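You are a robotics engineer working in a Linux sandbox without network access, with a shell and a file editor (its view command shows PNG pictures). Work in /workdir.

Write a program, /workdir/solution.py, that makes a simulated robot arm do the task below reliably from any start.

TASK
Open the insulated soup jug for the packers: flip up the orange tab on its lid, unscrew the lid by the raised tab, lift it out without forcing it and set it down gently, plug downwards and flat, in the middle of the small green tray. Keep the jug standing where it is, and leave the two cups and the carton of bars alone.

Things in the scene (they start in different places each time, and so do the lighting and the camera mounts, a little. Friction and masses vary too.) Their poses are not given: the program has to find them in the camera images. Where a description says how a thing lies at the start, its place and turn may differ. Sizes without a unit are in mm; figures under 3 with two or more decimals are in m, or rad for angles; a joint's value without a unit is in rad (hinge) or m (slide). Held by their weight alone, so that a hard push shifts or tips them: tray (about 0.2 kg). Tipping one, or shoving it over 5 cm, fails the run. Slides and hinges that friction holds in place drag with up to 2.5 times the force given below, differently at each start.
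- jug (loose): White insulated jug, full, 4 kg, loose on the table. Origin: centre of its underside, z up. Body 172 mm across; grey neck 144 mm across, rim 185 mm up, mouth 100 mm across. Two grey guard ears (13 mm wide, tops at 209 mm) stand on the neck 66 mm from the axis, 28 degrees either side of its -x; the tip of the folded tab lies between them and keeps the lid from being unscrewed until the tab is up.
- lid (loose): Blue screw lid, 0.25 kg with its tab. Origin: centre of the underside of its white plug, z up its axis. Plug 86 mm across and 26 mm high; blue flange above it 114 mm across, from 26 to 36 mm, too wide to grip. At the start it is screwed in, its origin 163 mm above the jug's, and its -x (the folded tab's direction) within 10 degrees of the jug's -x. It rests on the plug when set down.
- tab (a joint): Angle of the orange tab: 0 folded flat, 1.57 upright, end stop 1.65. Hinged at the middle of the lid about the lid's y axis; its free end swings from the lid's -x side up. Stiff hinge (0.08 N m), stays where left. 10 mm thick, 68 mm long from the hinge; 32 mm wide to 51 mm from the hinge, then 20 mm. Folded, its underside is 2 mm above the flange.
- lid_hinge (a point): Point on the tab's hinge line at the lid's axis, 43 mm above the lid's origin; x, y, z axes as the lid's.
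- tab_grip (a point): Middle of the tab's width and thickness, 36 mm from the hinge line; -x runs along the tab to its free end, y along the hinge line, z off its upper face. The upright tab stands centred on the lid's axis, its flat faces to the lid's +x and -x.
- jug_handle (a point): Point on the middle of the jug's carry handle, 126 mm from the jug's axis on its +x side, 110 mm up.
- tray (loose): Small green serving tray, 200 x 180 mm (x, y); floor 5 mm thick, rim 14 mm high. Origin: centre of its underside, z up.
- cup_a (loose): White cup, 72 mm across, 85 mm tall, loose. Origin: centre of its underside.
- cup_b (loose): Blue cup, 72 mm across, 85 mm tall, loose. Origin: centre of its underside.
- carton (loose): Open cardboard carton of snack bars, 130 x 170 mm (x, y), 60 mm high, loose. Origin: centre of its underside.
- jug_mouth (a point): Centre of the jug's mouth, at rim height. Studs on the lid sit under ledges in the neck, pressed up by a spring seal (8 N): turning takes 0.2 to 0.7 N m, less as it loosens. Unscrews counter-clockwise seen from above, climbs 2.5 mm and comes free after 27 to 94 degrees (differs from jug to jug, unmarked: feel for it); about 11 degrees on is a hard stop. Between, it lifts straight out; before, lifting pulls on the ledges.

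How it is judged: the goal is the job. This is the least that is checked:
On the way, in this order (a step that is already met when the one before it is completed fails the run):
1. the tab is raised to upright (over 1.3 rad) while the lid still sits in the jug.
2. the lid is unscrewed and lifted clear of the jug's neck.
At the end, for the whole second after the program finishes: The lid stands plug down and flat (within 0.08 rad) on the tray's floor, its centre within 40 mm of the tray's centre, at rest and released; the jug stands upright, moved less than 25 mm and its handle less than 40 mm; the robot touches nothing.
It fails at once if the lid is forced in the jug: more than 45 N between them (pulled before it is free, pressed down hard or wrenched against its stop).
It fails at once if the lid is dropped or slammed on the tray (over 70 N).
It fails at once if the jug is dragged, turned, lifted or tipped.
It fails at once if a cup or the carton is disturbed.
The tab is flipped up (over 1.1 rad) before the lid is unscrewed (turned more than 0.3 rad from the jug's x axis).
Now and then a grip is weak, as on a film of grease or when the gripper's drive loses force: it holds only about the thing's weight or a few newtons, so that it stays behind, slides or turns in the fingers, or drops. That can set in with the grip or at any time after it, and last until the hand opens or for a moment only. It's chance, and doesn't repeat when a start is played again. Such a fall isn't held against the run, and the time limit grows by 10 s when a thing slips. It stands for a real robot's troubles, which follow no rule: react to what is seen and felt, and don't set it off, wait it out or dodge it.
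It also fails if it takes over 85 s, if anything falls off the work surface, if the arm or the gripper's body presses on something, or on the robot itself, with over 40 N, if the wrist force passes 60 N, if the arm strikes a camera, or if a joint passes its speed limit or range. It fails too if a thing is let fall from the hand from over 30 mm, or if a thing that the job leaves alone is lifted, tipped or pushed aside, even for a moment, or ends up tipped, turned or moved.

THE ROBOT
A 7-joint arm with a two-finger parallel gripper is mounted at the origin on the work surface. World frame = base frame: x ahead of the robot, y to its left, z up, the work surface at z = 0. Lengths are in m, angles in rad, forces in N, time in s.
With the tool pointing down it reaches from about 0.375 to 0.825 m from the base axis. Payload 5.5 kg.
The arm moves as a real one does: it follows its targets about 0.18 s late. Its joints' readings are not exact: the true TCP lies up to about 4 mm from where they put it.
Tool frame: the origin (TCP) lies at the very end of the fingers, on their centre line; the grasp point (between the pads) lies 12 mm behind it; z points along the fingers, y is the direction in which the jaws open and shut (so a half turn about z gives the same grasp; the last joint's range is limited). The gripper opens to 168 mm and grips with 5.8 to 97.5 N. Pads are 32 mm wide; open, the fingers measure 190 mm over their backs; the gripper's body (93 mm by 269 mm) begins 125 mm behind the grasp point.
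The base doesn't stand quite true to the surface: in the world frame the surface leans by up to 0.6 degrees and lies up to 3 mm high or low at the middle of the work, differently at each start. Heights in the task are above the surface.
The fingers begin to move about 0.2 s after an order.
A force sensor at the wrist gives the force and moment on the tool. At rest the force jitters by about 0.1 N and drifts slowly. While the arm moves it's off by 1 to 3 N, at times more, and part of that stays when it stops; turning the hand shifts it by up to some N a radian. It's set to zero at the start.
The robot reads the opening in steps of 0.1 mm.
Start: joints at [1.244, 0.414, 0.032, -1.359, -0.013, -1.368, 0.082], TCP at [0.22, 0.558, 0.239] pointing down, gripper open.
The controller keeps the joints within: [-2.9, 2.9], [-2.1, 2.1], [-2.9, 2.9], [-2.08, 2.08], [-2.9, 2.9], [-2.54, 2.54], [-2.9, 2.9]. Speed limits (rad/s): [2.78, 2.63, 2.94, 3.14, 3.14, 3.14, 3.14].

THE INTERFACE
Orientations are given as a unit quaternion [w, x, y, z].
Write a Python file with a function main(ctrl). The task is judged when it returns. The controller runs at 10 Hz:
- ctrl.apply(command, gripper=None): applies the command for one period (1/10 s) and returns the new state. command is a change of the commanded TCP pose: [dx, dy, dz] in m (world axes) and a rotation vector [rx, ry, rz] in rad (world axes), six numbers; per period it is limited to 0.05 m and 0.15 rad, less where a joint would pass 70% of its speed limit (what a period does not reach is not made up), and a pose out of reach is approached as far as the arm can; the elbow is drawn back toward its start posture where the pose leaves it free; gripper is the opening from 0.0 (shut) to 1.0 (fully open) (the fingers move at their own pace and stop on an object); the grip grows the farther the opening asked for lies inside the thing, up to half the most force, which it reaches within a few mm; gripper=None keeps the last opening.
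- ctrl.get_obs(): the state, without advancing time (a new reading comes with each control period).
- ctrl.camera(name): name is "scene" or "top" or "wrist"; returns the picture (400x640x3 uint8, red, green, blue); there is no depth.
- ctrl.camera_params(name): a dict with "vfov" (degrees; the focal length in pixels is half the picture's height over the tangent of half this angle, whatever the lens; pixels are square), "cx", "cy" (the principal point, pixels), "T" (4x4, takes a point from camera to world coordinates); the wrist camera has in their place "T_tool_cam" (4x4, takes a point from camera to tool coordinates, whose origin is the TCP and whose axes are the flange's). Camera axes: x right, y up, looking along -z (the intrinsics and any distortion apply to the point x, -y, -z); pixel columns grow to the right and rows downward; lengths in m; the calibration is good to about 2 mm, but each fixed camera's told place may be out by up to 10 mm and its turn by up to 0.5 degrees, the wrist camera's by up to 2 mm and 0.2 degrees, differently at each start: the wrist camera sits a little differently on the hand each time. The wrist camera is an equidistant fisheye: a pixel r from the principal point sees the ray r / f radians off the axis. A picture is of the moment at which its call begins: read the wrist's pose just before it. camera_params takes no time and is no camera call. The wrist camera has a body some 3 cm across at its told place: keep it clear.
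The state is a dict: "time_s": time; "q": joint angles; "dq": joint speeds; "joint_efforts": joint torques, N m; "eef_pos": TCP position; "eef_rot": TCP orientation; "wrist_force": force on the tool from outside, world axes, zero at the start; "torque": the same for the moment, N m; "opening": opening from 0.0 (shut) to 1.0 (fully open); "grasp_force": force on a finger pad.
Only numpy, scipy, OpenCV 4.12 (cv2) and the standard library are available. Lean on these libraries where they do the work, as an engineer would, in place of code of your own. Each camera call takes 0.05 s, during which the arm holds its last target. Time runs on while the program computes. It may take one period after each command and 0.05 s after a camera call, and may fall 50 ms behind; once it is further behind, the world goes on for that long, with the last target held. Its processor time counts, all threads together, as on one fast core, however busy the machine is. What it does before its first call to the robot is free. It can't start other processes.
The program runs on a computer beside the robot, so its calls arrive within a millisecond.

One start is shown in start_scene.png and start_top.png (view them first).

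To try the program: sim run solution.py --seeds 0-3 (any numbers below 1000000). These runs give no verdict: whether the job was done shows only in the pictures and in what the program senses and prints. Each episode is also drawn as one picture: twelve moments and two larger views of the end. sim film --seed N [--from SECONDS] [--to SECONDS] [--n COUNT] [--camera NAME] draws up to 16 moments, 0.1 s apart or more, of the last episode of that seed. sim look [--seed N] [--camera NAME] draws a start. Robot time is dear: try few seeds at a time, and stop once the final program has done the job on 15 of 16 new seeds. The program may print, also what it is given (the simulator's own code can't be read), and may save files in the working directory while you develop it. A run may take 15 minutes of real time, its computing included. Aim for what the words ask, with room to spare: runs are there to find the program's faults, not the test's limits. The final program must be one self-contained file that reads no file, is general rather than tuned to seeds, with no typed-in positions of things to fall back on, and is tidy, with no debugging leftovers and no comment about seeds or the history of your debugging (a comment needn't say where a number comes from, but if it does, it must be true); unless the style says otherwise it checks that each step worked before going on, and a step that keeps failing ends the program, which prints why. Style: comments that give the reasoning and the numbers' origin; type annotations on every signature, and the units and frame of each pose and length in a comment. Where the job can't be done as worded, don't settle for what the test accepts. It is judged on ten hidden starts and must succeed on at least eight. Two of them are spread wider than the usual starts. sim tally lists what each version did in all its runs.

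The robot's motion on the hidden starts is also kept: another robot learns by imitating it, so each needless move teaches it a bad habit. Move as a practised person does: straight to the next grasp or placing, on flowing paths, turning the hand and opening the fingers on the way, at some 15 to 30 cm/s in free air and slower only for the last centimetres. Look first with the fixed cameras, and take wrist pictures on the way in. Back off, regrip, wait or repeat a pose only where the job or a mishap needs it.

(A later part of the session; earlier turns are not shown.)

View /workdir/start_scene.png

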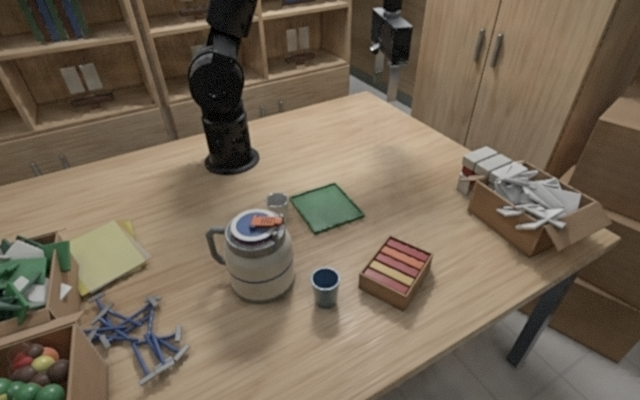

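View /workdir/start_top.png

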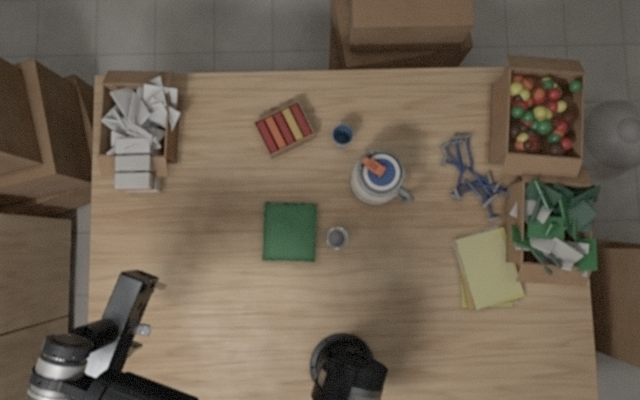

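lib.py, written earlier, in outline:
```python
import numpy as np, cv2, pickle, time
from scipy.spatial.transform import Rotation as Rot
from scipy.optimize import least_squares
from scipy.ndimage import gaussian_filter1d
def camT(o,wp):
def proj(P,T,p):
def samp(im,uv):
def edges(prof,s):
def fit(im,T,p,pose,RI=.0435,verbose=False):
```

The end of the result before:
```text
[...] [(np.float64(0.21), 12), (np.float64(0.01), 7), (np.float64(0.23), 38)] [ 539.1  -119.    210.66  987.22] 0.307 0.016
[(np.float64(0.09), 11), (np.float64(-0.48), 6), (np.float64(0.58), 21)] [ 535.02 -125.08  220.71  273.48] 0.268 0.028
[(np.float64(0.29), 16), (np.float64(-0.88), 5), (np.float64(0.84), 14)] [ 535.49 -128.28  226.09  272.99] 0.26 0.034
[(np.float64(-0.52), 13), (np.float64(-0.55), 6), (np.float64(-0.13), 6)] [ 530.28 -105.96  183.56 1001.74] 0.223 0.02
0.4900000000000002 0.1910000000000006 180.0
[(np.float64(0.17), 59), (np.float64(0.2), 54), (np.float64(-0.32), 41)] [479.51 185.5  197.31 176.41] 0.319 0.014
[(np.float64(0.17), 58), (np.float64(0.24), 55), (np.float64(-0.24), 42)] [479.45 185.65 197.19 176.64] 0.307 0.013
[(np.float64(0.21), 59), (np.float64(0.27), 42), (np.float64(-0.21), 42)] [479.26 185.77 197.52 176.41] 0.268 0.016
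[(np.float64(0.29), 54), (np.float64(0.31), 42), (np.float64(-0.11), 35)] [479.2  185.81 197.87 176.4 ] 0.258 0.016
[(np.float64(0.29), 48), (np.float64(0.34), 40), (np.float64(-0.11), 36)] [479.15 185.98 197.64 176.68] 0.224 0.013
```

```bash
cd /workdir; cat >> lib.py <<'E'
def project(P,T,p):
    c=(P-T[:3,3])@T[:3,:3];f=200/np.tan(np.radians(p['vfov'])/2)
    return np.stack([p['cx']+f*c[...,0]/-c[...,2],p['cy']+f*c[...,1]/c[...,2]],-1)
def find(im,pr,xs,ys,angs):
    s=.003
    X,Y=np.meshgrid(xs,ys,indexing='ij')
    r=samp(im,pr(np.stack([X,Y,X*0+.201],-1))).astype(np.float32)
    def feat(r): return np.dstack([r.mean(2)*.6,r[...,0]-r[...,2]]).astype(np.float32)
    r=feat(r)
    g=np.arange(-19,20)*s;A,B=np.meshgrid(g,g,indexing='ij');best=[]
    for a in angs:
        t=np.zeros((39,39,3),np.float32)+100;R=np.hypot(A,B)
        t[R<.057]=170;t[R<.044]=(65,75,115)
        u=A*np.cos(a)+B*np.sin(a);v=-A*np.sin(a)+B*np.cos(a)
        t[(u>-.005)&(abs(v)<.016)]=(190,115,80)
        m=cv2.matchTemplate(r,cv2.GaussianBlur(feat(t),(0,0),.8),cv2.TM_CCOEFF_NORMED)
        i,j=np.unravel_index(m.argmax(),m.shape);best.append((m.max(),xs[i+19],ys[j+19],a))
    return max(best)
E
cat > e2_main.py <<'E'
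def main(ctrl):
    np.set_printoptions(precision=2,suppress=True,linewidth=200)
    im=ctrl.camera('top');p=ctrl.camera_params('top');wp=ctrl.camera_params('wrist');w0=ctrl.camera('wrist')
    sc,x,y,a=find(im,lambda P:project(P,p['T'],p),np.arange(.25,.95,.003),np.arange(-.55,.55,.003),np.radians(np.arange(0,360,15)))
    o=ctrl.get_obs();p0=np.array([.22,.558,.239]);y0=2*np.arctan2(o['eef_rot'][2],o['eef_rot'][1])
    az=np.arctan2(y,x);yaw=az+((a-az+2.4)%np.pi)-2.4;dy=yaw-a
    log=[];pics=[];cur=np.r_[p0,y0];tag='';F0=np.zeros(3);M0=np.zeros(3)
    def step(nx,g=None):
        nonlocal cur,o
        d=nx-cur;o=ctrl.apply([*d[:3],0,0,d[3]],None if g is None else g/168);cur=nx.copy();log.append((tag,cur,o))
        if tag:
            R=Rot.from_euler('z',-(cur[3]-dy)).as_matrix();q=o['eef_rot']
            print(tag,'%.1f'%o['time_s'],'c',R@(cur[:3]-lid[:3])*1e3,'m',R@(o['eef_pos']-lid[:3])*1e3,'yaw %.1f'%(((np.degrees(2*np.arctan2(q[2],q[1])-dy-lid[3])+180)%360)-180),'F',R@(o['wrist_force']-F0),'M',R@(o['torque']-M0),'op %.1f %.1f'%(o['opening']*168,o['grasp_force']))
    def pic():
        oo=ctrl.get_obs();pics.append((oo,ctrl.camera('wrist')));return pics[-1][1],camT(oo,wp)
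    def go(t,n,g=None):
        s0=cur.copy()
        for k in range(1,n+1):
            u=k/n;u=u*u*(3-2*u);step(s0+(t-s0)*u,g)
    go(np.r_[x+.034*np.cos(a),y+.034*np.sin(a),.30,yaw],30,52);go(cur,2)
    im,T=pic();g=np.arange(-.09,.09,.003)
    sc,x,y,a=find(im,lambda P:proj(P,T,wp),x+g,y+g,a+np.radians([-10,-5,0,5,10]))
    lid=fit(im,T,wp,[x,y,.199,a]);print(sc,lid*1e3)
    def at(r,h): return np.r_[lid[0]+r*np.cos(lid[3]),lid[1]+r*np.sin(lid[3]),lid[2]+h,lid[3]+dy]
    go(at(.033,.035),8,44);go(cur,2);im,T=pic();lid=fit(im,T,wp,lid);print(lid*1e3)
    go(at(.033,.0035),8);go(cur,4);pic();F0=o['wrist_force'].copy();M0=o['torque'].copy()
    tag='close'
    for w in (36,34,33,32.5,32,31.5,31,31,31,31,31,31): step(cur,w)
    pic()
    tag='swing'
    for k in range(1,25):
        th=np.pi/2*k/24
        r=.045*np.cos(th)-.012*(1-(k/24)**2);step(at(r,.0035+.040*np.sin(th)))
        if k%6==0:pic()
        if np.linalg.norm(o['wrist_force']-F0)>18:break
    go(cur,5);pic()
    pickle.dump(dict(wp=wp,w0=w0,log=log,pics=pics,lid=lid),open('d/e2_%d.pkl'%(time.time()*1000),'wb'))
E
cat lib.py e2_main.py > e2.py; sim run e2.py --seeds 1
cat > show.py <<'E'
import pickle,glob,cv2,numpy as np,sys
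D=pickle.load(open(sorted(glob.glob('d/%s*'%sys.argv[1]))[-1],'rb'))
I=[cv2.resize(p[1][110:310,225:425],None,fx=2,fy=2,interpolation=cv2.INTER_CUBIC) for p in D['pics']]
while len(I)%4: I.append(I[0]*0)
cv2.imwrite('d/m.png',np.vstack([np.hstack(I[i:i+4]) for i in range(0,len(I),4)])[...,::-1])
E
python3 show.py e2
```

View /workdir/d/m.png

```text
seed 1: ran (9.17 s, 0.12 s of it while the program computed)
  peaks (forces smoothed over 0.04 s; joint_speed as a share of its limit): {'wrist_N': 23.9, 'joint_speed': 0.27}
  printed:
    0.85891193 [ 538.39 -130.54  197.91 4658.42]
    [ 538.19 -129.57  197.49 4656.72]
    close 5.9 c [33.   0.   3.5] m [32.79  0.31  3.15] yaw 0.0 F [-0.03  0.41  0.29] M [0.   0.01 0.01] op 44.0 0.0
    close 6.0 c [33.   0.   3.5] m [32.93  0.24  3.14] yaw -0.0 F [-0.   -0.29  0.25] M [ 0.   -0.01 -0.01] op 44.0 0.0
    close 6.1 c [33.   0.   3.5] m [32.87  0.19  3.02] yaw -0.0 F [0.08 0.04 0.16] M [ 0.01 -0.01  0.01] op 37.3 0.0
    close 6.2 c [33.   0.   3.5] m [32.85 -0.01  2.94] yaw 0.0 F [ 0.11 -2.78  0.75] M [-0.75  0.03 -0.01] op 34.4 1.3
    close 6.3 c [33.   0.   3.5] m [32.88 -0.3   2.9 ] yaw -0.0 F [-0.08 -3.65  1.21] M [-0.93  0.01  0.03] op 33.2 1.7
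    close 6.4 c [33.   0.   3.5] m [32.88 -0.4   2.95] yaw -0.0 F [ 0.51 -3.82  0.28] M [-0.97 -0.09  0.04] op 32.7 1.7
    close 6.5 c [33.   0.   3.5] m [32.87 -0.45  2.95] yaw -0.0 F [ 0.29 -4.35  0.12] M [-1.08 -0.12  0.08] op 32.1 3.1
    close 6.6 c [33.   0.   3.5] m [32.84 -0.16  2.95] yaw 0.0 F [ 0.21 -3.79  0.3 ] M [-1.12 -0.11  0.13] op 32.0 19.5
    close 6.7 c [33.   0.   3.5] m [32.83 -0.08  2.96] yaw 0.0 F [ 0.5  -4.07  0.34] M [-1.16 -0.13  0.13] op 31.9 36.6
    close 6.8 c [33.   0.   3.5] m [32.82 -0.    2.96] yaw 0.0 F [ 0.49 -3.93  0.05] M [-1.18 -0.13  0.14] op 31.9 36.6
    close 6.9 c [33.   0.   3.5] m [32.81  0.03  2.97] yaw 0.0 F [ 0.35 -4.02 -0.31] M [-1.2  -0.14  0.15] op 31.9 36.6
    close 7.0 c [33.   0.   3.5] m [32.8   0.07  2.98] yaw -0.0 F [ 0.4  -3.9  -0.22] M [-1.2  -0.13  0.14] op 31.9 36.6
    swing 7.1 c [32.92  0.    6.12] m [32.79  0.11  3.05] yaw 0.0 F [ 0.15 -5.09 -2.27] M [-1.41 -0.12  0.15] op 31.9 36.6
    swing 7.2 c [32.7  -0.    8.72] m [32.79  0.49  3.55] yaw -0.0 F [ -0.64  -8.14 -12.65] M [-2.41 -0.18  0.25] op 31.9 36.8
    swing 7.3 c [32.32 -0.   11.3 ] m [32.69  0.91  4.4 ] yaw -0.0 F [  1.75  -3.41 -23.61] M [-1.09 -1.06  0.19] op 31.9 36.3
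    swing 7.4 c [32.32 -0.   11.3 ] m [32.39  0.42  5.81] yaw -0.0 F [  3.09   3.11 -23.61] M [ 0.83 -1.4  -0.  ] op 31.9 35.9
    swing 7.5 c [32.32 -0.   11.3 ] m [31.95  0.13  8.12] yaw -0.0 F [  1.19   2.08 -22.39] M [ 0.56 -0.91 -0.04] op 31.9 35.2
    swing 7.6 c [32.32 -0.   11.3 ] m [31.69  0.16  9.61] yaw -0.0 F [ -0.34   1.4  -22.26] M [ 0.41 -0.49 -0.02] op 31.9 34.6
    swing 7.7 c [32.32 -0.   11.3 ] m [31.63  0.17 10.15] yaw 0.0 F [ -1.05   1.68 -21.97] M [ 0.27 -0.27 -0.01] op 31.7 34.5
    swing 7.8 c [32.32 -0.   11.3 ] m [31.62  0.22 10.48] yaw 0.0 F [ -2.17  -0.05 -21.01] M [-0.13  0.09 -0.  ] op 31.7 34.4
seed 1 drawn, picture: /workdir/pics/film_6_1.png
1 run
```

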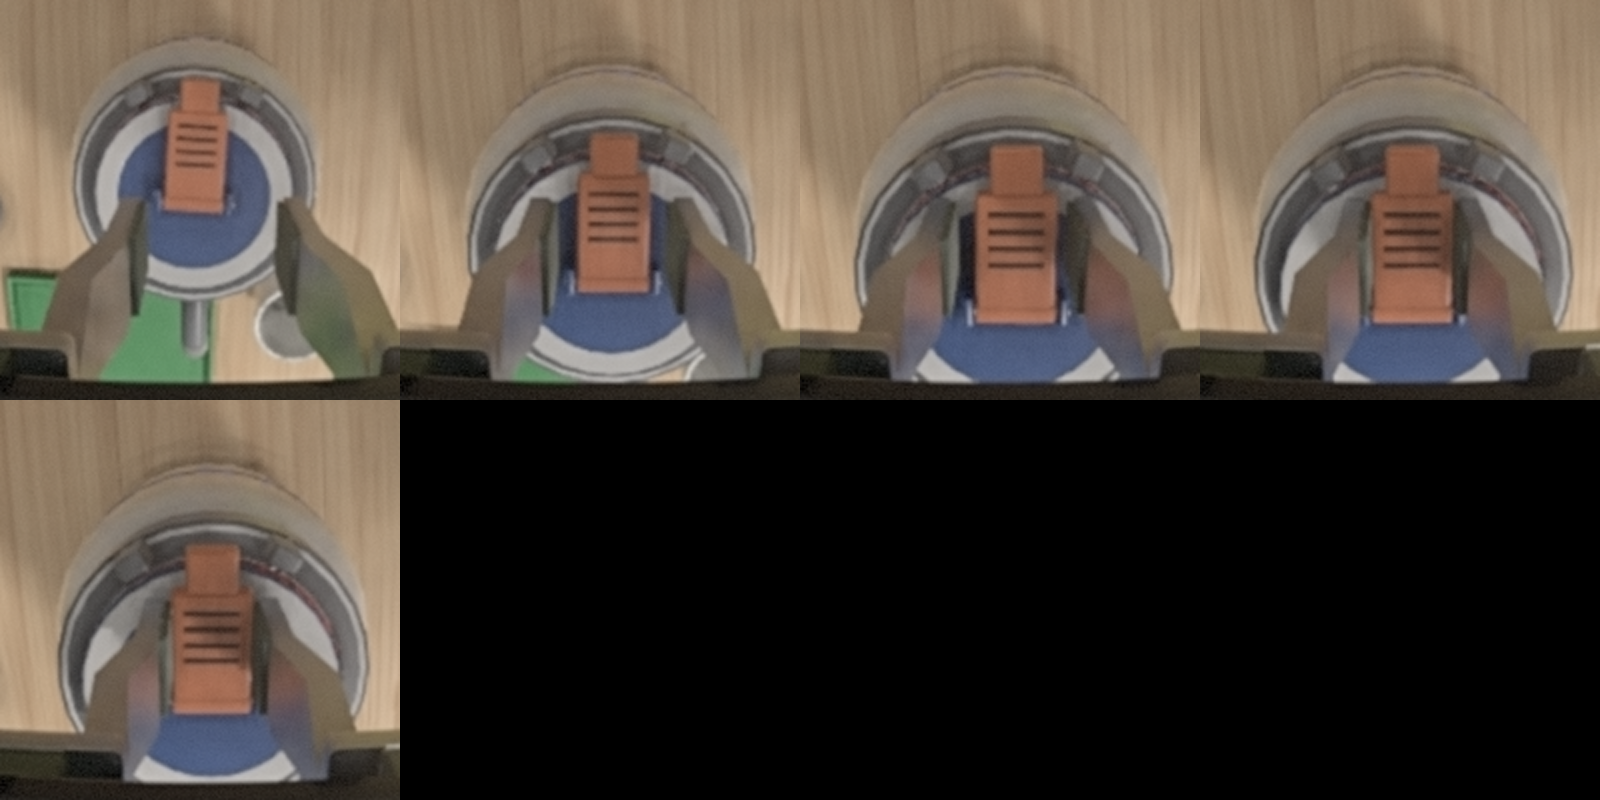

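```bash
cd /workdir; python3 - <<'E'
s=open('e2_main.py').read()
i=s.index("    tag='close'");j=s.index("    pickle.dump")
s=s[:i]+'''    tag='close';off=np.zeros(4);ask=31.8
    def loc():
        R=Rot.from_euler('z',-(cur[3]-dy)).as_matrix();return R@(o['wrist_force']-F0),R@(o['torque']-M0),R
    def saty(k=.00005):
        F,M,R=loc();off[:3]+=R[1]*k*M[0]/.28
    for w in (33,33,32.5,ask,ask,ask,ask,ask): saty();step(at(.033,.0035)+off,w)
    pic()
    tag='swing';n=20
    for k in range(1,n+1):
        u=k/n;u=u*u*(3-2*u);th=np.pi/2*u
        saty();ask+=np.clip((o['grasp_force']-8)/38*.2,-.03,.03)
        rr=.045-.012*u*u
        r=rr*np.cos(th)-.012*(1-u*u);step(at(r,.0035+rr*np.sin(th))+off,ask)
        if k%5==0:pic()
        if np.linalg.norm(o['wrist_force']-F0)>18:break
    else:
      go(cur,2);pic();tag='grip';go(cur,4,28);tag='turn'
      base=cur.copy();off[:]=0
      for k in range(60):
        F,M,R=loc()
        off[:3]+=R.T@np.array([-M[1]/.26,M[0]/.26,F[2]*.5])*.00004;off[3]+=np.radians(2)
        step(base+off)
        if abs(M[2])>.95 or np.linalg.norm(F)>18:break
      tag='back';go(cur-[0,0,0,np.radians(7)],3);go(cur,3);pic()
'''+s[j:]
open('e2_main.py','w').write(s)
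E
cat lib.py e2_main.py > e2.py; sim run e2.py --seeds 1;python3 show.py e2
```

View /workdir/d/m.png

```text
seed 1: ran (17.42 s, 0.12 s of it while the program computed)
  peaks (forces smoothed over 0.04 s; joint_speed as a share of its limit): {'wrist_N': 15.28, 'joint_speed': 0.27}
  printed:
    0.85891193 [ 538.39 -130.54  197.91 4658.42]
    [ 538.19 -129.57  197.49 4656.72]
    close 5.9 c [33.   0.   3.5] m [32.79  0.31  3.15] yaw 0.0 F [-0.03  0.41  0.29] M [0.   0.01 0.01] op 44.0 0.0
    close 6.0 c [33.   0.   3.5] m [32.93  0.24  3.14] yaw -0.0 F [-0.   -0.28  0.25] M [ 0.   -0.01 -0.01] op 44.0 0.0
    close 6.1 c [33.   0.   3.5] m [32.87  0.19  3.02] yaw -0.0 F [0.08 0.19 0.08] M [-0.07 -0.04  0.01] op 35.2 0.3
    close 6.2 c [33.   -0.01  3.5 ] m [32.93 -0.21  2.9 ] yaw 0.0 F [ 0.61 -3.29  1.79] M [-0.89 -0.08  0.04] op 33.3 1.5
    close 6.3 c [33.   -0.17  3.5 ] m [32.92 -0.35  2.95] yaw -0.0 F [ 0.5  -3.61  1.02] M [-0.92 -0.14  0.05] op 32.7 1.7
    close 6.4 c [33.   -0.33  3.5 ] m [32.91 -0.45  2.97] yaw -0.0 F [ 0.81 -3.92  0.46] M [-1.02 -0.16  0.1 ] op 32.0 9.4
    close 6.5 c [33.   -0.52  3.5 ] m [32.9  -0.43  2.96] yaw -0.0 F [ 0.71 -3.79  0.66] M [-1.02 -0.23  0.11] op 32.0 9.9
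    close 6.6 c [33.  -0.7  3.5] m [32.89 -0.43  2.98] yaw -0.0 F [ 0.87 -3.42  0.29] M [-0.97 -0.25  0.1 ] op 32.0 9.9
    swing 6.7 c [33.   -0.87  4.01] m [32.88 -0.44  3.04] yaw -0.0 F [ 1.51 -2.76 -0.96] M [-0.77 -0.37  0.08] op 32.0 9.8
    swing 6.8 c [32.96 -1.01  5.48] m [32.87 -0.46  3.2 ] yaw -0.0 F [ 1.22 -2.08 -4.41] M [-0.61 -0.37  0.08] op 32.0 9.8
    swing 6.9 c [32.8  -1.12  7.78] m [32.85 -0.31  3.65] yaw 0.0 F [ 0.41 -6.36 -8.78] M [-1.67 -0.32  0.17] op 32.0 10.1
    swing 7.0 c [32.4  -1.42 10.8 ] m [32.77  0.23  4.81] yaw 0.0 F [ 0.5  -3.64 -8.1 ] M [-1.15 -0.25  0.17] op 32.0 9.7
    swing 7.1 c [31.66 -1.62 14.36] m [32.44 -0.15  6.62] yaw -0.0 F [ 1.07  3.43 -7.43] M [ 0.96 -0.48  0.03] op 32.0 7.6
    swing 7.3 c [30.47 -1.45 18.29] m [31.37 -0.76 11.7 ] yaw -0.0 F [ 0.5   4.33 -7.13] M [ 1.07 -0.09 -0.08] op 32.0 7.3
    swing 7.4 c [28.76 -1.26 22.36] m [30.62 -0.83 15.08] yaw -0.0 F [-0.11  4.48 -6.65] M [ 1.24  0.07 -0.07] op 32.0 6.9
    swing 7.5 c [26.52 -1.04 26.35] m [29.45 -0.82 18.82] yaw -0.0 F [ 0.18  4.54 -5.89] M [ 1.14  0.02 -0.03] op 32.0 6.2
    swing 7.6 c [23.79 -0.83 30.03] m [27.72 -0.77 22.88] yaw -0.0 F [ 0.33  3.4  -5.46] M [ 0.96 -0.03 -0.  ] op 32.0 5.7
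    swing 7.7 c [20.7  -0.66 33.2 ] m [25.64 -0.72 26.81] yaw -0.0 F [ 0.4   3.78 -5.44] M [0.89 0.11 0.03] op 32.0 5.4
    swing 7.8 c [17.38 -0.5  35.72] m [22.71 -0.65 31.48] yaw -0.1 F [-1.27  3.38 -5.24] M [0.9  0.35 0.04] op 32.0 5.4
    swing 7.9 c [14.03 -0.34 37.51] m [21.17 -0.76 33.52] yaw -0.2 F [ 0.58  3.66 -5.52] M [1.04 0.02 0.05] op 32.0 5.3
    swing 8.0 c [10.81 -0.16 38.57] m [18.69 -0.65 35.66] yaw -0.2 F [ 3.41  2.8  -1.43] M [ 0.68 -0.98  0.04] op 31.9 5.4
    swing 8.1 c [ 7.9  -0.04 38.98] m [15.07 -0.7  37.42] yaw -0.1 F [ 4.22 -0.14 -0.18] M [-0.08 -1.21 -0.  ] op 31.9 5.5
    swing 8.2 c [ 5.4  -0.05 38.86] m [11.74 -0.34 38.83] yaw -0.1 F [ 6.15 -2.82  3.09] M [-0.89 -1.9   0.01] op 31.9 5.5
    swing 8.4 c [ 3.39 -0.21 38.4 ] m [ 8.18  0.72 40.36] yaw -0.0 F [ 7.11 -4.9   5.57] M [-1.33 -1.92  0.03] op 31.9 5.6
    swing 8.5 c [ 1.87 -0.45 37.76] m [ 6.63  1.09 40.79] yaw -0.1 F [ 7.03 -4.19  6.48] M [-1.31 -2.01  0.01] op 31.9 5.4
    swing 8.6 c [ 0.82 -0.68 37.13] m [ 5.    0.65 40.61] yaw -0.1 F [ 7.22 -0.43  7.72] M [-0.13 -2.05  0.03] op 31.9 5.1
    swing 8.7 c [ 0.2  -0.7  36.67] m [ 3.31 -0.   40.24] yaw -0.1 F [6.32 0.71 7.42] M [ 0.25 -1.88  0.02] op 31.9 4.7
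    swing 8.8 c [-0.   -0.66 36.5 ] m [ 2.01 -0.33 39.74] yaw -0.0 F [5.88 1.87 6.15] M [ 0.4  -1.69  0.02] op 31.9 4.0
    swing 8.9 c [-0.   -0.66 36.5 ] m [ 0.3  -0.36 39.03] yaw 0.0 F [3.76 0.55 4.46] M [ 0.26 -1.12  0.01] op 31.7 2.7
    swing 9.0 c [-0.   -0.66 36.5 ] m [-0.78 -0.31 38.1 ] yaw 0.1 F [2.43 0.32 3.64] M [ 0.05 -0.65  0.01] op 31.7 2.1
    grip 9.2 c [-0.   -0.66 36.5 ] m [-2.4  -0.36 36.65] yaw 0.2 F [1.66 0.53 2.22] M [ 0.11 -0.44  0.01] op 31.7 1.3
    grip 9.3 c [-0.   -0.66 36.5 ] m [-2.25 -0.36 36.32] yaw 0.2 F [-0.37  0.72  3.55] M [0.09 0.05 0.01] op 31.7 1.5
    grip 9.4 c [-0.   -0.66 36.5 ] m [-1.91 -0.41 36.21] yaw 0.1 F [-1.95  0.23  4.36] M [-0.03  0.54  0.01] op 29.1 30.0
    grip 9.5 c [-0.   -0.66 36.5 ] m [-1.36 -0.44 36.13] yaw 0.1 F [-2.53  0.47  2.95] M [0.04 0.68 0.02] op 28.7 30.4
    turn 9.6 c [-0.13 -0.65 36.56] m [-0.91 -0.43 36.02] yaw 0.1 F [-2.69  0.95  2.43] M [0.17 0.78 0.02] op 28.7 30.2
    turn 9.7 c [-0.27 -0.61 36.61] m [-0.55 -0.57 35.95] yaw 1.0 F [-1.81  0.55  2.61] M [-0.    0.51 -0.11] op 28.7 29.7
    turn 9.8 c [-0.37 -0.6  36.66] m [-0.35 -0.72 36.  ] yaw 2.7 F [-1.18 -1.24  3.05] M [-0.41  0.32 -0.1 ] op 28.6 24.0
    turn 9.9 c [-0.44 -0.65 36.72] m [-0.47 -0.81 36.06] yaw 4.6 F [-2.6  -2.6   3.34] M [-0.61  0.76  0.04] op 28.2 3.9
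    turn 10.0 c [-0.58 -0.72 36.79] m [-0.65 -1.05 36.03] yaw 6.5 F [-2.54 -5.13  2.37] M [-1.39  0.75 -0.07] op 28.0 3.3
    turn 10.1 c [-0.73 -0.91 36.84] m [-0.74 -1.38 35.94] yaw 8.4 F [-3.28 -5.63  2.91] M [-1.76  0.93 -0.11] op 28.0 3.4
    turn 10.2 c [-0.91 -1.15 36.89] m [-0.94 -1.71 35.9 ] yaw 10.4 F [-3.98 -7.04  3.86] M [-2.08  1.1  -0.15] op 28.0 4.0
    turn 10.3 c [-1.13 -1.43 36.97] m [-1.22 -2.06 35.87] yaw 12.4 F [-3.99 -7.33  2.89] M [-2.2   1.27 -0.16] op 28.0 4.4
    turn 10.4 c [-1.39 -1.73 37.03] m [-1.58 -2.44 35.86] yaw 14.4 F [-4.72 -7.77  2.37] M [-2.23  1.44 -0.17] op 28.0 4.6
    turn 10.5 c [-1.68 -2.01 37.08] m [-1.99 -2.82 35.86] yaw 16.4 F [-5.49 -7.61  1.85] M [-2.23  1.59 -0.17] op 28.0 4.7
    turn 10.6 c [-2.01 -2.29 37.11] m [-2.46 -3.2  35.86] yaw 18.4 F [-6.17 -7.83  0.82] M [-2.2   1.76 -0.17] op 28.0 4.8
    turn 10.7 c [-2.37 -2.54 37.13] m [-2.96 -3.57 35.85] yaw 20.4 F [-6.56 -7.9   1.1 ] M [-2.15  1.88 -0.19] op 28.0 4.9
    turn 10.8 c [-2.76 -2.78 37.15] m [-3.5  -3.93 35.85] yaw 22.4 F [-6.94 -7.83  0.46] M [-2.12  2.01 -0.19] op 28.0 5.0
    turn 10.9 c [-3.17 -3.   37.16] m [-4.07 -4.27 35.84] yaw 24.4 F [-7.62 -7.73  0.58] M [-2.06  2.13 -0.19] op 28.0 5.0
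    turn 11.0 c [-3.61 -3.19 37.17] m [-4.68 -4.58 35.82] yaw 26.4 F [-7.87 -7.32  0.83] M [-2.03  2.25 -0.19] op 28.0 5.2
    turn 11.1 c [-4.08 -3.36 37.19] m [-5.31 -4.87 35.81] yaw 28.4 F [-8.31 -7.51  0.54] M [-1.99  2.35 -0.2 ] op 28.0 5.3
    turn 11.2 c [-4.57 -3.51 37.2 ] m [-5.97 -5.12 35.81] yaw 30.4 F [-7.99 -7.28  0.37] M [-1.97  2.46 -0.21] op 28.0 5.4
    turn 11.3 c [-5.08 -3.64 37.21] m [-6.65 -5.34 35.81] yaw 32.4 F [-8.53 -7.11  0.04] M [-1.92  2.56 -0.21] op 28.0 5.5
    turn 11.4 c [-5.6  -3.74 37.21] m [-7.12 -5.46 35.83] yaw 34.4 F [-7.51 -6.62  0.03] M [-1.9   2.25 -0.19] op 28.0 5.2
    turn 11.5 c [-6.09 -3.82 37.21] m [-7.4  -5.49 35.87] yaw 36.4 F [-6.52 -6.63 -1.  ] M [-1.83  2.12 -0.18] op 28.0 5.0
    turn 11.6 c [-6.55 -3.88 37.19] m [-8.03 -5.62 35.86] yaw 38.4 F [-7.5  -7.25 -0.88] M [-1.88  2.26 -0.19] op 28.0 5.2
    turn 11.7 c [-7.04 -3.93 37.17] m [-8.56 -5.69 35.85] yaw 40.4 F [-7.15 -8.   -0.83] M [-1.9   2.23 -0.19] op 28.0 5.3
    turn 11.8 c [-7.53 -3.96 37.15] m [-9.03 -5.73 35.86] yaw 42.4 F [-7.36 -7.19 -0.45] M [-1.92  2.22 -0.19] op 28.0 5.3
    turn 11.9 c [-8.01 -3.98 37.15] m [-9.56 -5.77 35.85] yaw 44.4 F [-7.53 -7.85 -0.09] M [-1.94  2.24 -0.2 ] op 28.0 5.4
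    turn 12.0 c [-8.5  -3.98 37.14] m [-10.07  -5.79  35.85] yaw 46.4 F [-6.71 -7.69 -0.22] M [-1.97  2.25 -0.2 ] op 28.0 5.4
    turn 12.1 c [-8.99 -3.97 37.14] m [-10.58  -5.79  35.86] yaw 48.4 F [-7.09 -7.7  -0.41] M [-1.97  2.24 -0.19] op 28.0 5.4
    turn 12.2 c [-9.48 -3.95 37.13] m [-11.1   -5.78  35.86] yaw 50.4 F [-7.56 -7.56 -0.8 ] M [-2.    2.25 -0.2 ] op 28.0 5.4
    turn 12.3 c [-9.97 -3.91 37.11] m [-11.62  -5.75  35.86] yaw 52.4 F [-7.65 -7.62 -0.63] M [-2.01  2.26 -0.19] op 28.0 5.4
    turn 12.4 c [-10.46  -3.86  37.1 ] m [-12.14  -5.7   35.86] yaw 54.4 F [-7.51 -8.27 -0.69] M [-2.01  2.26 -0.19] op 28.0 5.4
    turn 12.5 c [-10.94  -3.78  37.09] m [-12.65  -5.63  35.86] yaw 56.4 F [-7.73 -7.91  0.16] M [-2.03  2.26 -0.19] op 28.0 5.4
    turn 12.6 c [-11.43  -3.7   37.09] m [-13.16  -5.55  35.86] yaw 58.4 F [-7.48 -7.94 -0.07] M [-2.05  2.26 -0.2 ] op 28.0 5.4
    turn 12.7 c [-11.91  -3.6   37.09] m [-13.67  -5.45  35.87] yaw 60.4 F [-7.57 -8.06  0.12] M [-2.05  2.27 -0.19] op 28.0 5.4
    turn 12.8 c [-12.39  -3.49  37.09] m [-14.17  -5.34  35.88] yaw 62.4 F [-7.9  -8.92 -0.25] M [-2.06  2.27 -0.21] op 28.0 5.4
    turn 12.9 c [-12.86  -3.36  37.09] m [-14.67  -5.19  35.88] yaw 64.4 F [-7.3  -8.14 -0.98] M [-2.05  2.28 -0.2 ] op 28.0 5.3
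    turn 13.0 c [-13.33  -3.21  37.07] m [-15.2   -5.02  35.9 ] yaw 66.4 F [-7.71 -8.08 -0.3 ] M [-2.04  2.34 -0.19] op 28.0 5.4
    turn 13.1 c [-13.81  -3.04  37.06] m [-15.73  -4.82  35.92] yaw 68.4 F [-7.98 -8.2  -0.14] M [-2.    2.42 -0.2 ] op 28.0 5.4
    turn 13.2 c [-14.29  -2.86  37.06] m [-16.25  -4.6   35.94] yaw 70.4 F [-8.57 -7.91  0.52] M [-1.99  2.47 -0.21] op 28.0 5.4
    turn 13.3 c [-14.77  -2.65  37.07] m [-16.77  -4.37  35.96] yaw 72.4 F [-8.24 -7.32  0.3 ] M [-1.96  2.53 -0.2 ] op 28.0 5.5
    turn 13.4 c [-15.25  -2.42  37.08] m [-17.3   -4.1   35.99] yaw 74.4 F [-8.47 -7.65  0.91] M [-1.9   2.59 -0.21] op 28.0 5.5
    turn 13.5 c [-15.73  -2.16  37.09] m [-17.83  -3.8   36.02] yaw 76.4 F [-8.88 -7.97  1.18] M [-1.88  2.65 -0.2 ] op 28.0 5.5
    turn 13.6 c [-16.22  -1.89  37.12] m [-18.36  -3.48  36.05] yaw 78.4 F [-9.14 -7.88  1.3 ] M [-1.83  2.72 -0.22] op 28.0 5.6
    turn 13.7 c [-16.7   -1.59  37.14] m [-18.88  -3.14  36.1 ] yaw 80.4 F [-8.91 -7.31  1.24] M [-1.78  2.78 -0.22] op 28.0 5.6
    turn 13.8 c [-17.18  -1.26  37.17] m [-19.39  -2.77  36.15] yaw 82.3 F [-9.22 -7.19  1.06] M [-1.73  2.84 -0.22] op 28.0 5.6
    turn 13.9 c [-17.66  -0.91  37.19] m [-19.92  -2.38  36.2 ] yaw 84.3 F [-9.7  -6.95  1.45] M [-1.7   2.9  -0.23] op 28.0 5.6
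    turn 14.0 c [-18.14  -0.54  37.22] m [-20.42  -1.99  36.25] yaw 86.3 F [-10.51  -6.8    1.85] M [-1.64  2.92 -0.23] op 28.0 5.6
    turn 14.1 c [-18.61  -0.15  37.26] m [-20.93  -1.57  36.32] yaw 88.3 F [-10.64  -7.35   2.71] M [-1.65  3.   -0.23] op 28.0 5.7
    turn 14.2 c [-19.07   0.27  37.31] m [-21.42  -1.13  36.38] yaw 90.3 F [-10.27  -6.99   3.55] M [-1.63  3.06 -0.24] op 28.0 5.7
    turn 14.3 c [-19.53   0.7   37.38] m [-21.91  -0.69  36.47] yaw 92.3 F [-10.92  -7.27   3.05] M [-1.65  3.09 -0.25] op 28.0 5.6
    turn 14.4 c [-19.98   1.14  37.44] m [-22.36  -0.17  36.54] yaw 94.3 F [-11.4   -7.06   3.14] M [-1.66  3.13 -0.26] op 28.0 5.6
    turn 14.5 c [-20.41   1.6   37.5 ] m [-22.75   0.36  36.64] yaw 96.3 F [-10.95  -5.96   2.5 ] M [-1.54  3.08 -0.28] op 28.0 5.5
    turn 14.6 c [-20.83   2.09  37.55] m [-23.2    0.86  36.73] yaw 98.3 F [-11.31  -6.12   2.62] M [-1.42  3.11 -0.29] op 28.0 5.5
    turn 14.7 c [-21.23   2.62  37.61] m [-23.67   1.41  36.82] yaw 100.3 F [-11.16  -6.36   3.67] M [-1.44  3.18 -0.3 ] op 28.0 5.5
    turn 14.8 c [-21.62   3.15  37.68] m [-24.08   2.02  36.91] yaw 102.3 F [-11.57  -6.08   3.92] M [-1.39  3.26 -0.31] op 28.0 5.6
    turn 14.9 c [-22.01   3.71  37.76] m [-24.48   2.66  37.01] yaw 104.3 F [-12.2   -5.72   4.62] M [-1.29  3.33 -0.3 ] op 28.0 5.7
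    turn 15.0 c [-22.38   4.29  37.85] m [-24.88   3.31  37.12] yaw 106.3 F [-12.33  -5.54   4.81] M [-1.15  3.35 -0.31] op 28.0 5.6
    turn 15.1 c [-22.74   4.91  37.95] m [-25.28   4.    37.23] yaw 108.3 F [-12.29  -4.94   4.95] M [-1.04  3.38 -0.32] op 28.0 5.6
    turn 15.2 c [-23.08   5.56  38.05] m [-25.69   4.66  37.35] yaw 110.3 F [-12.85  -4.99   4.76] M [-0.96  3.42 -0.3 ] op 28.0 5.6
    turn 15.3 c [-23.4    6.23  38.14] m [-26.06   5.4   37.46] yaw 112.3 F [-12.86  -3.65   5.21] M [-0.87  3.51 -0.3 ] op 28.0 5.8
    turn 15.4 c [-23.72   6.93  38.25] m [-26.4    6.17  37.59] yaw 114.3 F [-12.93  -4.41   5.8 ] M [-0.73  3.55 -0.31] op 28.0 5.8
    turn 15.5 c [-24.01   7.66  38.36] m [-26.71   6.97  37.71] yaw 116.3 F [-13.54  -3.9    5.89] M [-0.66  3.6  -0.31] op 28.0 5.8
    back 15.6 c [-24.24   6.9   38.36] m [-27.36   6.03  37.84] yaw 118.1 F [-13.78  -4.08   5.94] M [-0.82  3.66 -0.3 ] op 28.0 5.9
    back 15.7 c [-24.6    5.46  38.36] m [-27.7    4.39  37.88] yaw 118.3 F [-12.43  -4.32   5.22] M [-0.87  3.35 -0.27] op 28.0 5.6
    back 15.8 c [-24.76   4.68  38.36] m [-27.91   3.36  37.95] yaw 116.7 F [-4.75 -0.1  -1.26] M [ 0.31  1.47 -0.06] op 28.0 2.8
    back 15.9 c [-24.76   4.68  38.36] m [-27.98   3.91  38.05] yaw 114.8 F [-2.32 -1.05 -1.95] M [0.27 0.53 0.  ] op 28.0 1.0
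    back 16.0 c [-24.76   4.68  38.36] m [-27.22   4.22  38.38] yaw 113.7 F [-3.68 -0.82 -3.01] M [ 0.29  1.05 -0.05] op 28.0 1.8
    back 16.1 c [-24.76   4.68  38.36] m [-26.61   4.16  38.24] yaw 113.2 F [-7.96 -0.11  1.04] M [ 0.43  2.09 -0.12] op 28.0 4.0
seed 1 drawn, picture: /workdir/pics/film_7_1.png
1 run
```

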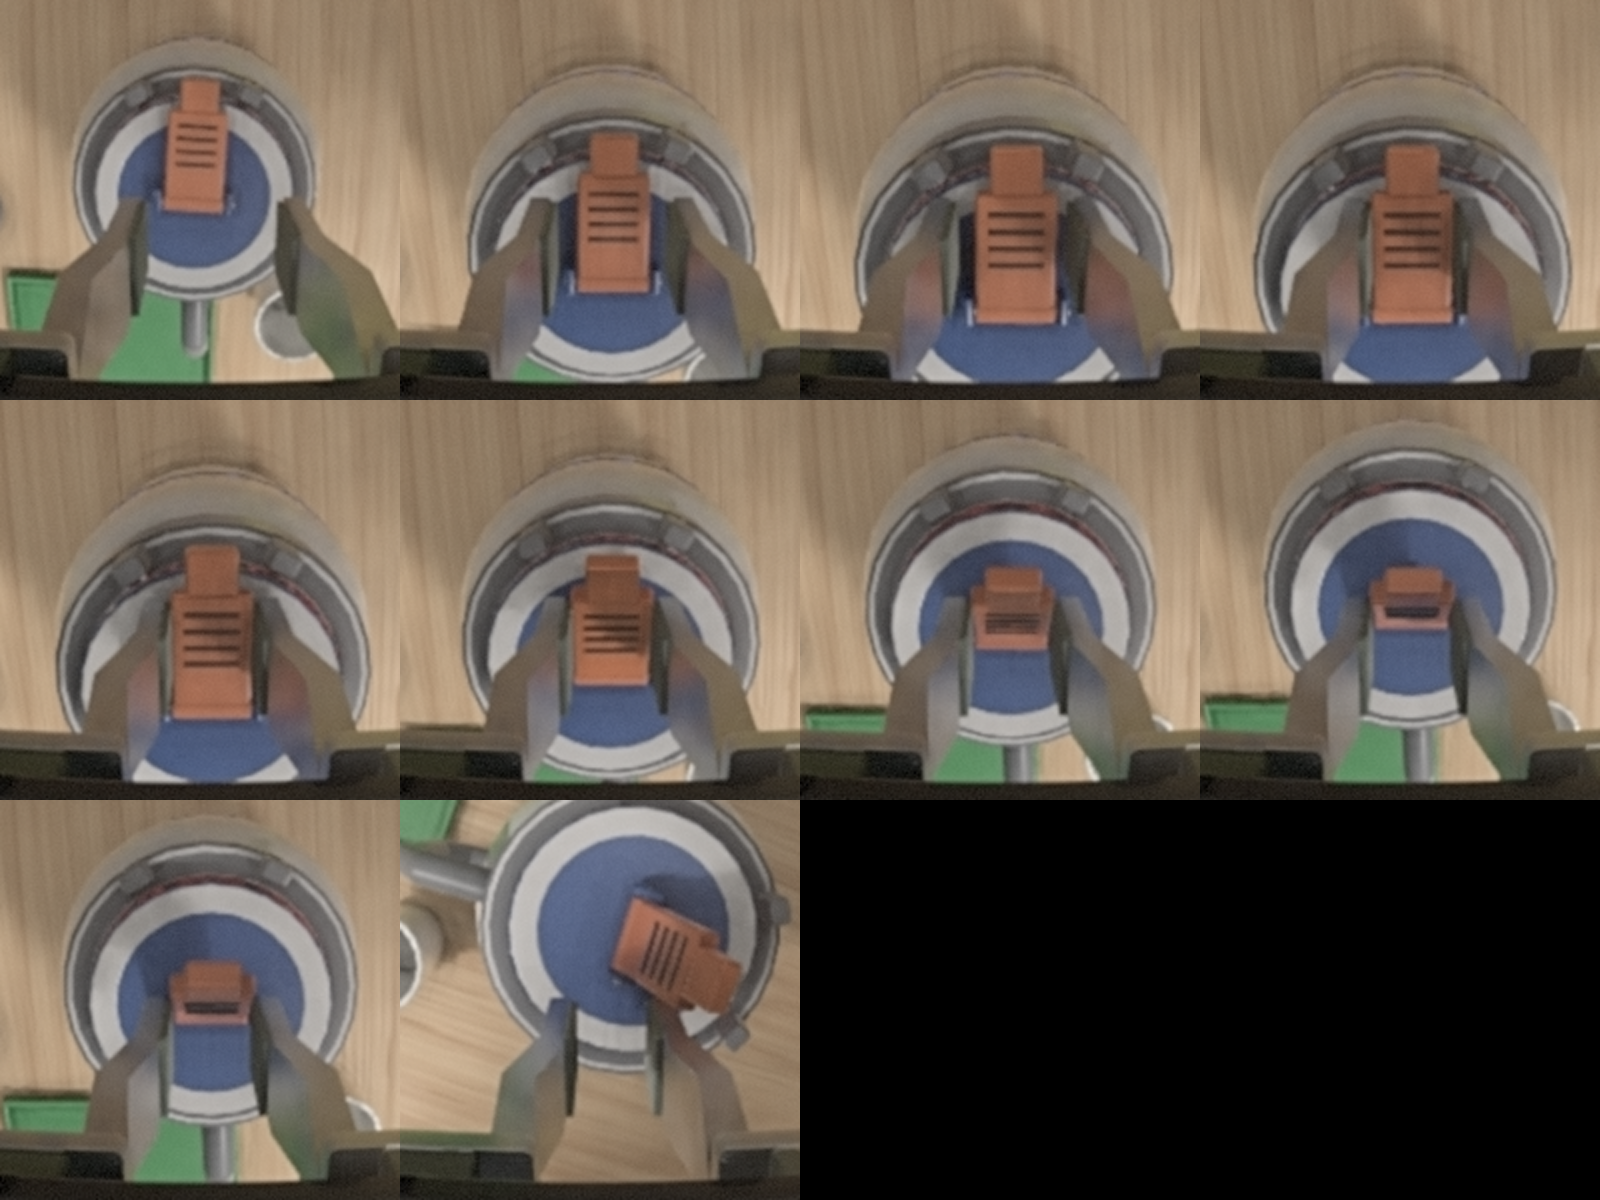

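```bash
cd /workdir; for s in $(seq 0 11); do sim look --seed $s --camera wrist; done | awk '{print $2}' > d/wl.txt; cat > t5.py <<'E'
from lib import *
import glob
wp=pickle.load(open(sorted(glob.glob('d/e1*'))[0],'rb'))['wp']
R=[]
for f in open('d/wl.txt').read().split()[:6]:
    im=cv2.imread(f);row=[]
    for y,x0 in ((-1,180),(1,410)):
      I=cv2.resize(im[195:285,x0:x0+75],None,fx=6,fy=6,interpolation=cv2.INTER_CUBIC)
      for x,z in ((.015,0),(-.015,0),(.015,-.042),(-.015,-.042)):
        uv=proj(np.array([x,y*.084,z]),wp['T_tool_cam'],wp)
        cv2.circle(I,tuple(int(v) for v in ((uv-[x0,195]+.5)*6)),3,(0,0,255),-1)
      row.append(I)
    R.append(np.hstack(row))
cv2.imwrite('d/m.png',np.vstack([np.hstack(R[i:i+2]) for i in (0,2,4)]))
E
python3 t5.py
```

View /workdir/d/m.png

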